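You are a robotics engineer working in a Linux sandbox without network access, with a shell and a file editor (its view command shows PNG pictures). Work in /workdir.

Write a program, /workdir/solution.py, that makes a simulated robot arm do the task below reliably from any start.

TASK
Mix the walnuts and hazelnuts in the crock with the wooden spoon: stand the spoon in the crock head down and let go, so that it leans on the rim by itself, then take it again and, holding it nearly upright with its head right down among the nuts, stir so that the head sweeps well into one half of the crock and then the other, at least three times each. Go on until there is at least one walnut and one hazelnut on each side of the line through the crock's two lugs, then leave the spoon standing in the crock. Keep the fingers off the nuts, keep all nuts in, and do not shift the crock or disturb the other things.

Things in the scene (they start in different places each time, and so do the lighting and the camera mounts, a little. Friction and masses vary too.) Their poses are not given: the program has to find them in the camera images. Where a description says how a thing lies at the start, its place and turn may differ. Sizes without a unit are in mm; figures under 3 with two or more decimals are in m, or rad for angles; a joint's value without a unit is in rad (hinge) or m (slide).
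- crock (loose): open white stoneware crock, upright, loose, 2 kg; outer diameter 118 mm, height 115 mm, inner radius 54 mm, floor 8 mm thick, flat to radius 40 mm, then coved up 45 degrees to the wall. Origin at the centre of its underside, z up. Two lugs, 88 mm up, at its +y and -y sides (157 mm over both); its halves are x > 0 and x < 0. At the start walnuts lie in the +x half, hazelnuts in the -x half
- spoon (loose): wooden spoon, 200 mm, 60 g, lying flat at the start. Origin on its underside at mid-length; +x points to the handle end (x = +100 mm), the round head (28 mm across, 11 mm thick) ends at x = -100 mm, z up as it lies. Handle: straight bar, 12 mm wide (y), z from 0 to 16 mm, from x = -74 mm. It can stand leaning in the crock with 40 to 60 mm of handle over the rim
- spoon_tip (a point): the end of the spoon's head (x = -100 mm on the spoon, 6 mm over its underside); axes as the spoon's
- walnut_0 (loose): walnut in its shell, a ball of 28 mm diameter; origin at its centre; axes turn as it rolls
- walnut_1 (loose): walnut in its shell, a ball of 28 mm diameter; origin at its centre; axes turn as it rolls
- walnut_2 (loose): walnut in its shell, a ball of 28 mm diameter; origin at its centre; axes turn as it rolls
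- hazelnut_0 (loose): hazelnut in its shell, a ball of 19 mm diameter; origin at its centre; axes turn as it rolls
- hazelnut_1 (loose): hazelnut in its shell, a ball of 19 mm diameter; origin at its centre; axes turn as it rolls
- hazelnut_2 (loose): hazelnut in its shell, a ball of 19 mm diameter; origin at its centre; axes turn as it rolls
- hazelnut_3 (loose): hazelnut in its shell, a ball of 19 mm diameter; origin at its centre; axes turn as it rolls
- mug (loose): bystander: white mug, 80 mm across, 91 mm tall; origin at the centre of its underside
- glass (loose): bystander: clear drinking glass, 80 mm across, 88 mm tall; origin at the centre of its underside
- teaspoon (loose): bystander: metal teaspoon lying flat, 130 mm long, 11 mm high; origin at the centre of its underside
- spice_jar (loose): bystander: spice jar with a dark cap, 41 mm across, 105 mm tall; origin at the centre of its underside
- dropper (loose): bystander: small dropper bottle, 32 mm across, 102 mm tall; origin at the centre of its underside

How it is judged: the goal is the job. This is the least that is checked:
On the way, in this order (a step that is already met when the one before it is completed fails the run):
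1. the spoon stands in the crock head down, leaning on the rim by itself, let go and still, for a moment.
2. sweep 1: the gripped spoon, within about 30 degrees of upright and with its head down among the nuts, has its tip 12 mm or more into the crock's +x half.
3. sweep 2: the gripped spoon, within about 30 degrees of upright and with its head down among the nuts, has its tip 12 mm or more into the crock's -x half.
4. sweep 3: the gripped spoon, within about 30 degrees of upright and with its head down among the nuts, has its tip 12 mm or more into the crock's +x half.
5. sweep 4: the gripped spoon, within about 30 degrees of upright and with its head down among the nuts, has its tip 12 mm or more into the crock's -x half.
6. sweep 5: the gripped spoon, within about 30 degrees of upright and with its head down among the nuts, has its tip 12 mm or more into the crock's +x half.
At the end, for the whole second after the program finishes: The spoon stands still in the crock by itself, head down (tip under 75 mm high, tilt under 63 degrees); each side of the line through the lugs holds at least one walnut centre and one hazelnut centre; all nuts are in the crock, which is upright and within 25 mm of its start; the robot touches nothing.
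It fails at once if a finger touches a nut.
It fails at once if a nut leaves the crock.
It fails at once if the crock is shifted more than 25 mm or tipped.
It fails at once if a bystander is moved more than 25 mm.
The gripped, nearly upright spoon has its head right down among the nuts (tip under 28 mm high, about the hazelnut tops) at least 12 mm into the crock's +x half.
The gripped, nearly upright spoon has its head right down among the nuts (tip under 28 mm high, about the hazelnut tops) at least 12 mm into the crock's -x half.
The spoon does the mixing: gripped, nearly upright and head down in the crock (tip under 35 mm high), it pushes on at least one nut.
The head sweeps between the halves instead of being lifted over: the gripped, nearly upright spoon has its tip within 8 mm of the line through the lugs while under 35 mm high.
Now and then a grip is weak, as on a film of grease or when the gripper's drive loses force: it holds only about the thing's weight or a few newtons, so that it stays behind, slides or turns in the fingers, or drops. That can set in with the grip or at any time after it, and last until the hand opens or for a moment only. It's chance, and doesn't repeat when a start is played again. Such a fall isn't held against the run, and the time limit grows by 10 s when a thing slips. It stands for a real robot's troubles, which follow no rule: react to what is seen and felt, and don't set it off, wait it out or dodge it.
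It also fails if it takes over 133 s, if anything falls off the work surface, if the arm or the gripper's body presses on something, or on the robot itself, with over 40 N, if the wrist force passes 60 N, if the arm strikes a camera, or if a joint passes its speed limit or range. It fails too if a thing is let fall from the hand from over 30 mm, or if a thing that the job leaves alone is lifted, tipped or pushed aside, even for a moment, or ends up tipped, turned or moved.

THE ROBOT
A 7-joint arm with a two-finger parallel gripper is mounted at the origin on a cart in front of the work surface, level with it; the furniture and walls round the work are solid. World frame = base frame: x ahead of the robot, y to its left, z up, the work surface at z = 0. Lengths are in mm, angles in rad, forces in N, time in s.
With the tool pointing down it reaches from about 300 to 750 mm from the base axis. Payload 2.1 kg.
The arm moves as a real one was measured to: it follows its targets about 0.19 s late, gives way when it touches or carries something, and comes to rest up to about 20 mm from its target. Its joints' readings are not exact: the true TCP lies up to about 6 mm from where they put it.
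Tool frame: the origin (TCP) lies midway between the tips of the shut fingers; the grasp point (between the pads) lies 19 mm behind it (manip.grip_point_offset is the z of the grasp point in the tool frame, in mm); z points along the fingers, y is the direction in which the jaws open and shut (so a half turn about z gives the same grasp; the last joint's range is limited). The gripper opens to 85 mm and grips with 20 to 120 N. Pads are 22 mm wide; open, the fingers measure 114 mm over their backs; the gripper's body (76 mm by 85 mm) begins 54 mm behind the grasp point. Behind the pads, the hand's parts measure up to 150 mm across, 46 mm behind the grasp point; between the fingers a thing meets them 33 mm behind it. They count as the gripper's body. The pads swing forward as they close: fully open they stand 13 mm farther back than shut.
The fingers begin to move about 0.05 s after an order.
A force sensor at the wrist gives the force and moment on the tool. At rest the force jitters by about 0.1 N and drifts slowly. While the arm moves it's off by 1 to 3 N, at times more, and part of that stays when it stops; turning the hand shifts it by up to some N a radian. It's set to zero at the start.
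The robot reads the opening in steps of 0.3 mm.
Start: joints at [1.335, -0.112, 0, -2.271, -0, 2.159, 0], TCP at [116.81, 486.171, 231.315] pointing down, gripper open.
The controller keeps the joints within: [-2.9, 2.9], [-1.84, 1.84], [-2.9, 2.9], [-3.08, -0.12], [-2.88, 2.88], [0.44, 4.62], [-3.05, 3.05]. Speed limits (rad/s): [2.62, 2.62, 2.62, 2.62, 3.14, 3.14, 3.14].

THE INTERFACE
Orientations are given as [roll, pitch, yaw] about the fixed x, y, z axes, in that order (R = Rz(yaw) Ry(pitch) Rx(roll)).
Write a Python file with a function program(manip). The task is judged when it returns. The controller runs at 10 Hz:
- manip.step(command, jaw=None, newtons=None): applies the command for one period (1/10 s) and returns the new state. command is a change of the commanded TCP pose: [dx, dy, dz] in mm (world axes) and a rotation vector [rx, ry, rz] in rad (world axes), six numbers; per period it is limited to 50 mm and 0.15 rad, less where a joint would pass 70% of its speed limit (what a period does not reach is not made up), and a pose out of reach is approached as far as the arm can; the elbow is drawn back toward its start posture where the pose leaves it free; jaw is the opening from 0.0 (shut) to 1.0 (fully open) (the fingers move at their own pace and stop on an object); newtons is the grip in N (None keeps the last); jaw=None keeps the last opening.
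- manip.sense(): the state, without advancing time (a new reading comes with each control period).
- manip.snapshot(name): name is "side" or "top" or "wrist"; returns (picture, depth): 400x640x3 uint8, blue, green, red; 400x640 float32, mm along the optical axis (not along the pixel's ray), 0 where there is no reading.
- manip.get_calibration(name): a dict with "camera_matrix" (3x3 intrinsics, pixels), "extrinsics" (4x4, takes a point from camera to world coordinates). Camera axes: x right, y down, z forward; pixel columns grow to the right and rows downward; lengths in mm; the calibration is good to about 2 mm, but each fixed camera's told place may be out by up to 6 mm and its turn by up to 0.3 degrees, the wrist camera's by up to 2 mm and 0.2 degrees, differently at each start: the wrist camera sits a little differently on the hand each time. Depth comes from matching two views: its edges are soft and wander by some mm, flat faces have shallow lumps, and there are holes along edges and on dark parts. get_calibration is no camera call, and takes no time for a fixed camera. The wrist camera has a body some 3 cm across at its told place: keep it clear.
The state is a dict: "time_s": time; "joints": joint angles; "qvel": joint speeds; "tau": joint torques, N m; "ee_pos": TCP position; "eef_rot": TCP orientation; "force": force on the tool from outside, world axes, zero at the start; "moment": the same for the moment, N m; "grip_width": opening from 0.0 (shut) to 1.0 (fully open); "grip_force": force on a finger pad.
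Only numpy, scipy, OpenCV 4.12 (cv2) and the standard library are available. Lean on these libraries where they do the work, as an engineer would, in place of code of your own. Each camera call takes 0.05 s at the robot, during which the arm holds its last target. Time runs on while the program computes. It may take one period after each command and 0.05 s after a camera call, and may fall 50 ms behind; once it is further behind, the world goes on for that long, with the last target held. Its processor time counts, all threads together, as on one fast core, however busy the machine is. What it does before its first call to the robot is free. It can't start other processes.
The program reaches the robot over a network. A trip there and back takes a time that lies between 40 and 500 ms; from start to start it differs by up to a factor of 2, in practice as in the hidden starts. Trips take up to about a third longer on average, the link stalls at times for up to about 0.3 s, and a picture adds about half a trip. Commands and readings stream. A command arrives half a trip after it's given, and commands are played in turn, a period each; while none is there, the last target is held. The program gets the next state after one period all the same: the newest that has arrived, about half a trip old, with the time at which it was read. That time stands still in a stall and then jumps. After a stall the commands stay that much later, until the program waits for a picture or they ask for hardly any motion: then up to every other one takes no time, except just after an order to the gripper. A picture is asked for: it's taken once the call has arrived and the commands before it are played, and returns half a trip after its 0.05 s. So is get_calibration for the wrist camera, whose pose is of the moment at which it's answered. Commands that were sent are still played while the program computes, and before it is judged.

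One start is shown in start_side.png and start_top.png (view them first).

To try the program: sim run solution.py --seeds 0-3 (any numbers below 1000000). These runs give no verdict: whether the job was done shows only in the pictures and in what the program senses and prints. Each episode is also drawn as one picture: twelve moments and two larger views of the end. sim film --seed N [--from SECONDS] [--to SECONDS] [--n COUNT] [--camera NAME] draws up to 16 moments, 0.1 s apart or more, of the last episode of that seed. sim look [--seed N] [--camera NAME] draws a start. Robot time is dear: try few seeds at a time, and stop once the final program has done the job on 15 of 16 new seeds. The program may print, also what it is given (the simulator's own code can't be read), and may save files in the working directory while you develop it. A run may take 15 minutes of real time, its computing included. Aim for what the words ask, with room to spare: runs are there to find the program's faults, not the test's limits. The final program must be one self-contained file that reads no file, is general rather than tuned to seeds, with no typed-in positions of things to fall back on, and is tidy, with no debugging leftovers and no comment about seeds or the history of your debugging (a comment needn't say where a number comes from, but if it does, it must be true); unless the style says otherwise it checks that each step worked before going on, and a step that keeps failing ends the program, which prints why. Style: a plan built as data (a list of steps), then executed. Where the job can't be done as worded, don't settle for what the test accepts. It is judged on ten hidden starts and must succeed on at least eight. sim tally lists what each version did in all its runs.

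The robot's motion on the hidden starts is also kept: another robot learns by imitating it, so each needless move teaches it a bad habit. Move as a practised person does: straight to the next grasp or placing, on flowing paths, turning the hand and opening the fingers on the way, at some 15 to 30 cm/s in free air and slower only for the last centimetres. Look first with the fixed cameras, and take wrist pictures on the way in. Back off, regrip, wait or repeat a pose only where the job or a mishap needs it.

View /workdir/start_side.png

View /workdir/start_top.png

```bash
cd /workdir; ls -la; sim --help; nproc; python3 -V
```

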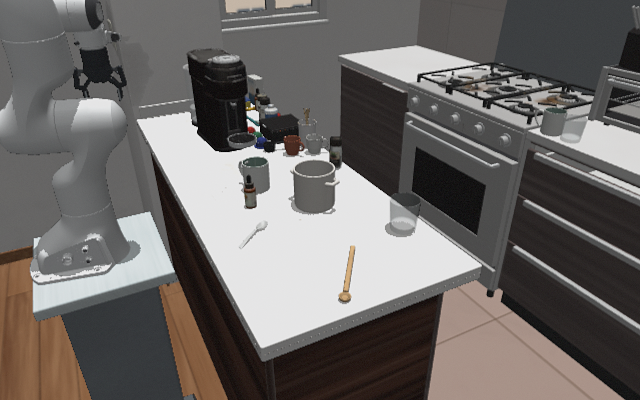

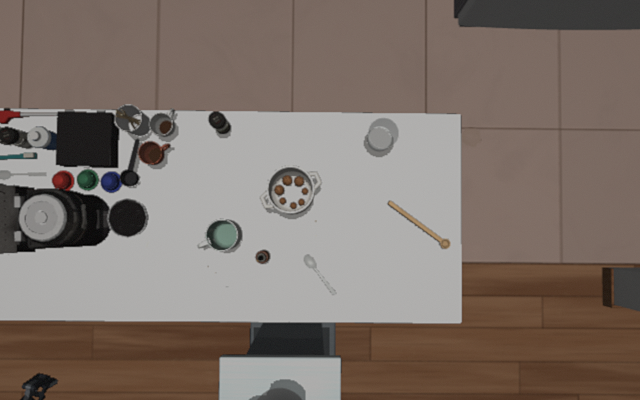

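```text
total 664
drwxr-xr-x  3 agent agent   4096 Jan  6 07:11 .
drwxr-xr-x 23 root  root    4096 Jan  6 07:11 ..
drwxr-xr-x  2 agent agent   4096 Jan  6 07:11 pics
-rw-r--r--  1 agent agent 377652 Jan  1  1970 start_side.png
-rw-r--r--  1 agent agent 284456 Jan  1  1970 start_top.png
usage: sim [-h] {run,look,film,tally} ...

positional arguments:
  {run,look,film,tally}

options:
  -h, --help            show this help message and exit
4
Python 3.13.15
```

```bash
cd /workdir; for c in run look film tally; do sim $c --help; done; ls pics; python3 -c "import matplotlib; print('mpl')"; pip list 2>/dev/null; for s in 1 2 3 4 5 6; do sim look --seed $s --camera top; done; sim look --seed 1 --camera wrist
```

```text
usage: sim run [-h] [--seeds SEEDS] [--film] program

positional arguments:
  program

options:
  -h, --help     show this help message and exit
  --seeds SEEDS
  --film
usage: sim look [-h] [--seed SEED] [--camera CAMERA]

options:
  -h, --help       show this help message and exit
  --seed SEED
  --camera CAMERA
usage: sim film [-h] [--seed SEED] [--from START] [--to STOP] [--n N]
                [--camera CAMERA]

options:
  -h, --help       show this help message and exit
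  --seed SEED
  --from START
  --to STOP
  --n N
  --camera CAMERA
usage: sim tally [-h] [program]

positional arguments:
  program

options:
  -h, --help  show this help message and exit
picture: /workdir/pics/look_1.png
picture: /workdir/pics/look_2.png
picture: /workdir/pics/look_3.png
picture: /workdir/pics/look_4.png
picture: /workdir/pics/look_5.png
picture: /workdir/pics/look_6.png
picture: /workdir/pics/look_7.png
Traceback (most recent call last):
  File "<string>", line 1, in <module>
    import matplotlib; print('mpl')
    ^^^^^^^^^^^^^^^^^
ModuleNotFoundError: No module named 'matplotlib'
```

```bash
cd /workdir; python3 -c "
import cv2,numpy as np
im=[cv2.imread(f'pics/look_{i}.png') for i in range(1,8)]
print([i.shape for i in im])
cv2.imwrite('m.png',np.vstack([np.hstack(im[i:i+2]) for i in (0,2,4)]))"
```

View /workdir/m.png

View /workdir/pics/look_7.png

```text
[(400, 640, 3), (400, 640, 3), (400, 640, 3), (400, 640, 3), (400, 640, 3), (400, 640, 3), (400, 640, 3)]
```

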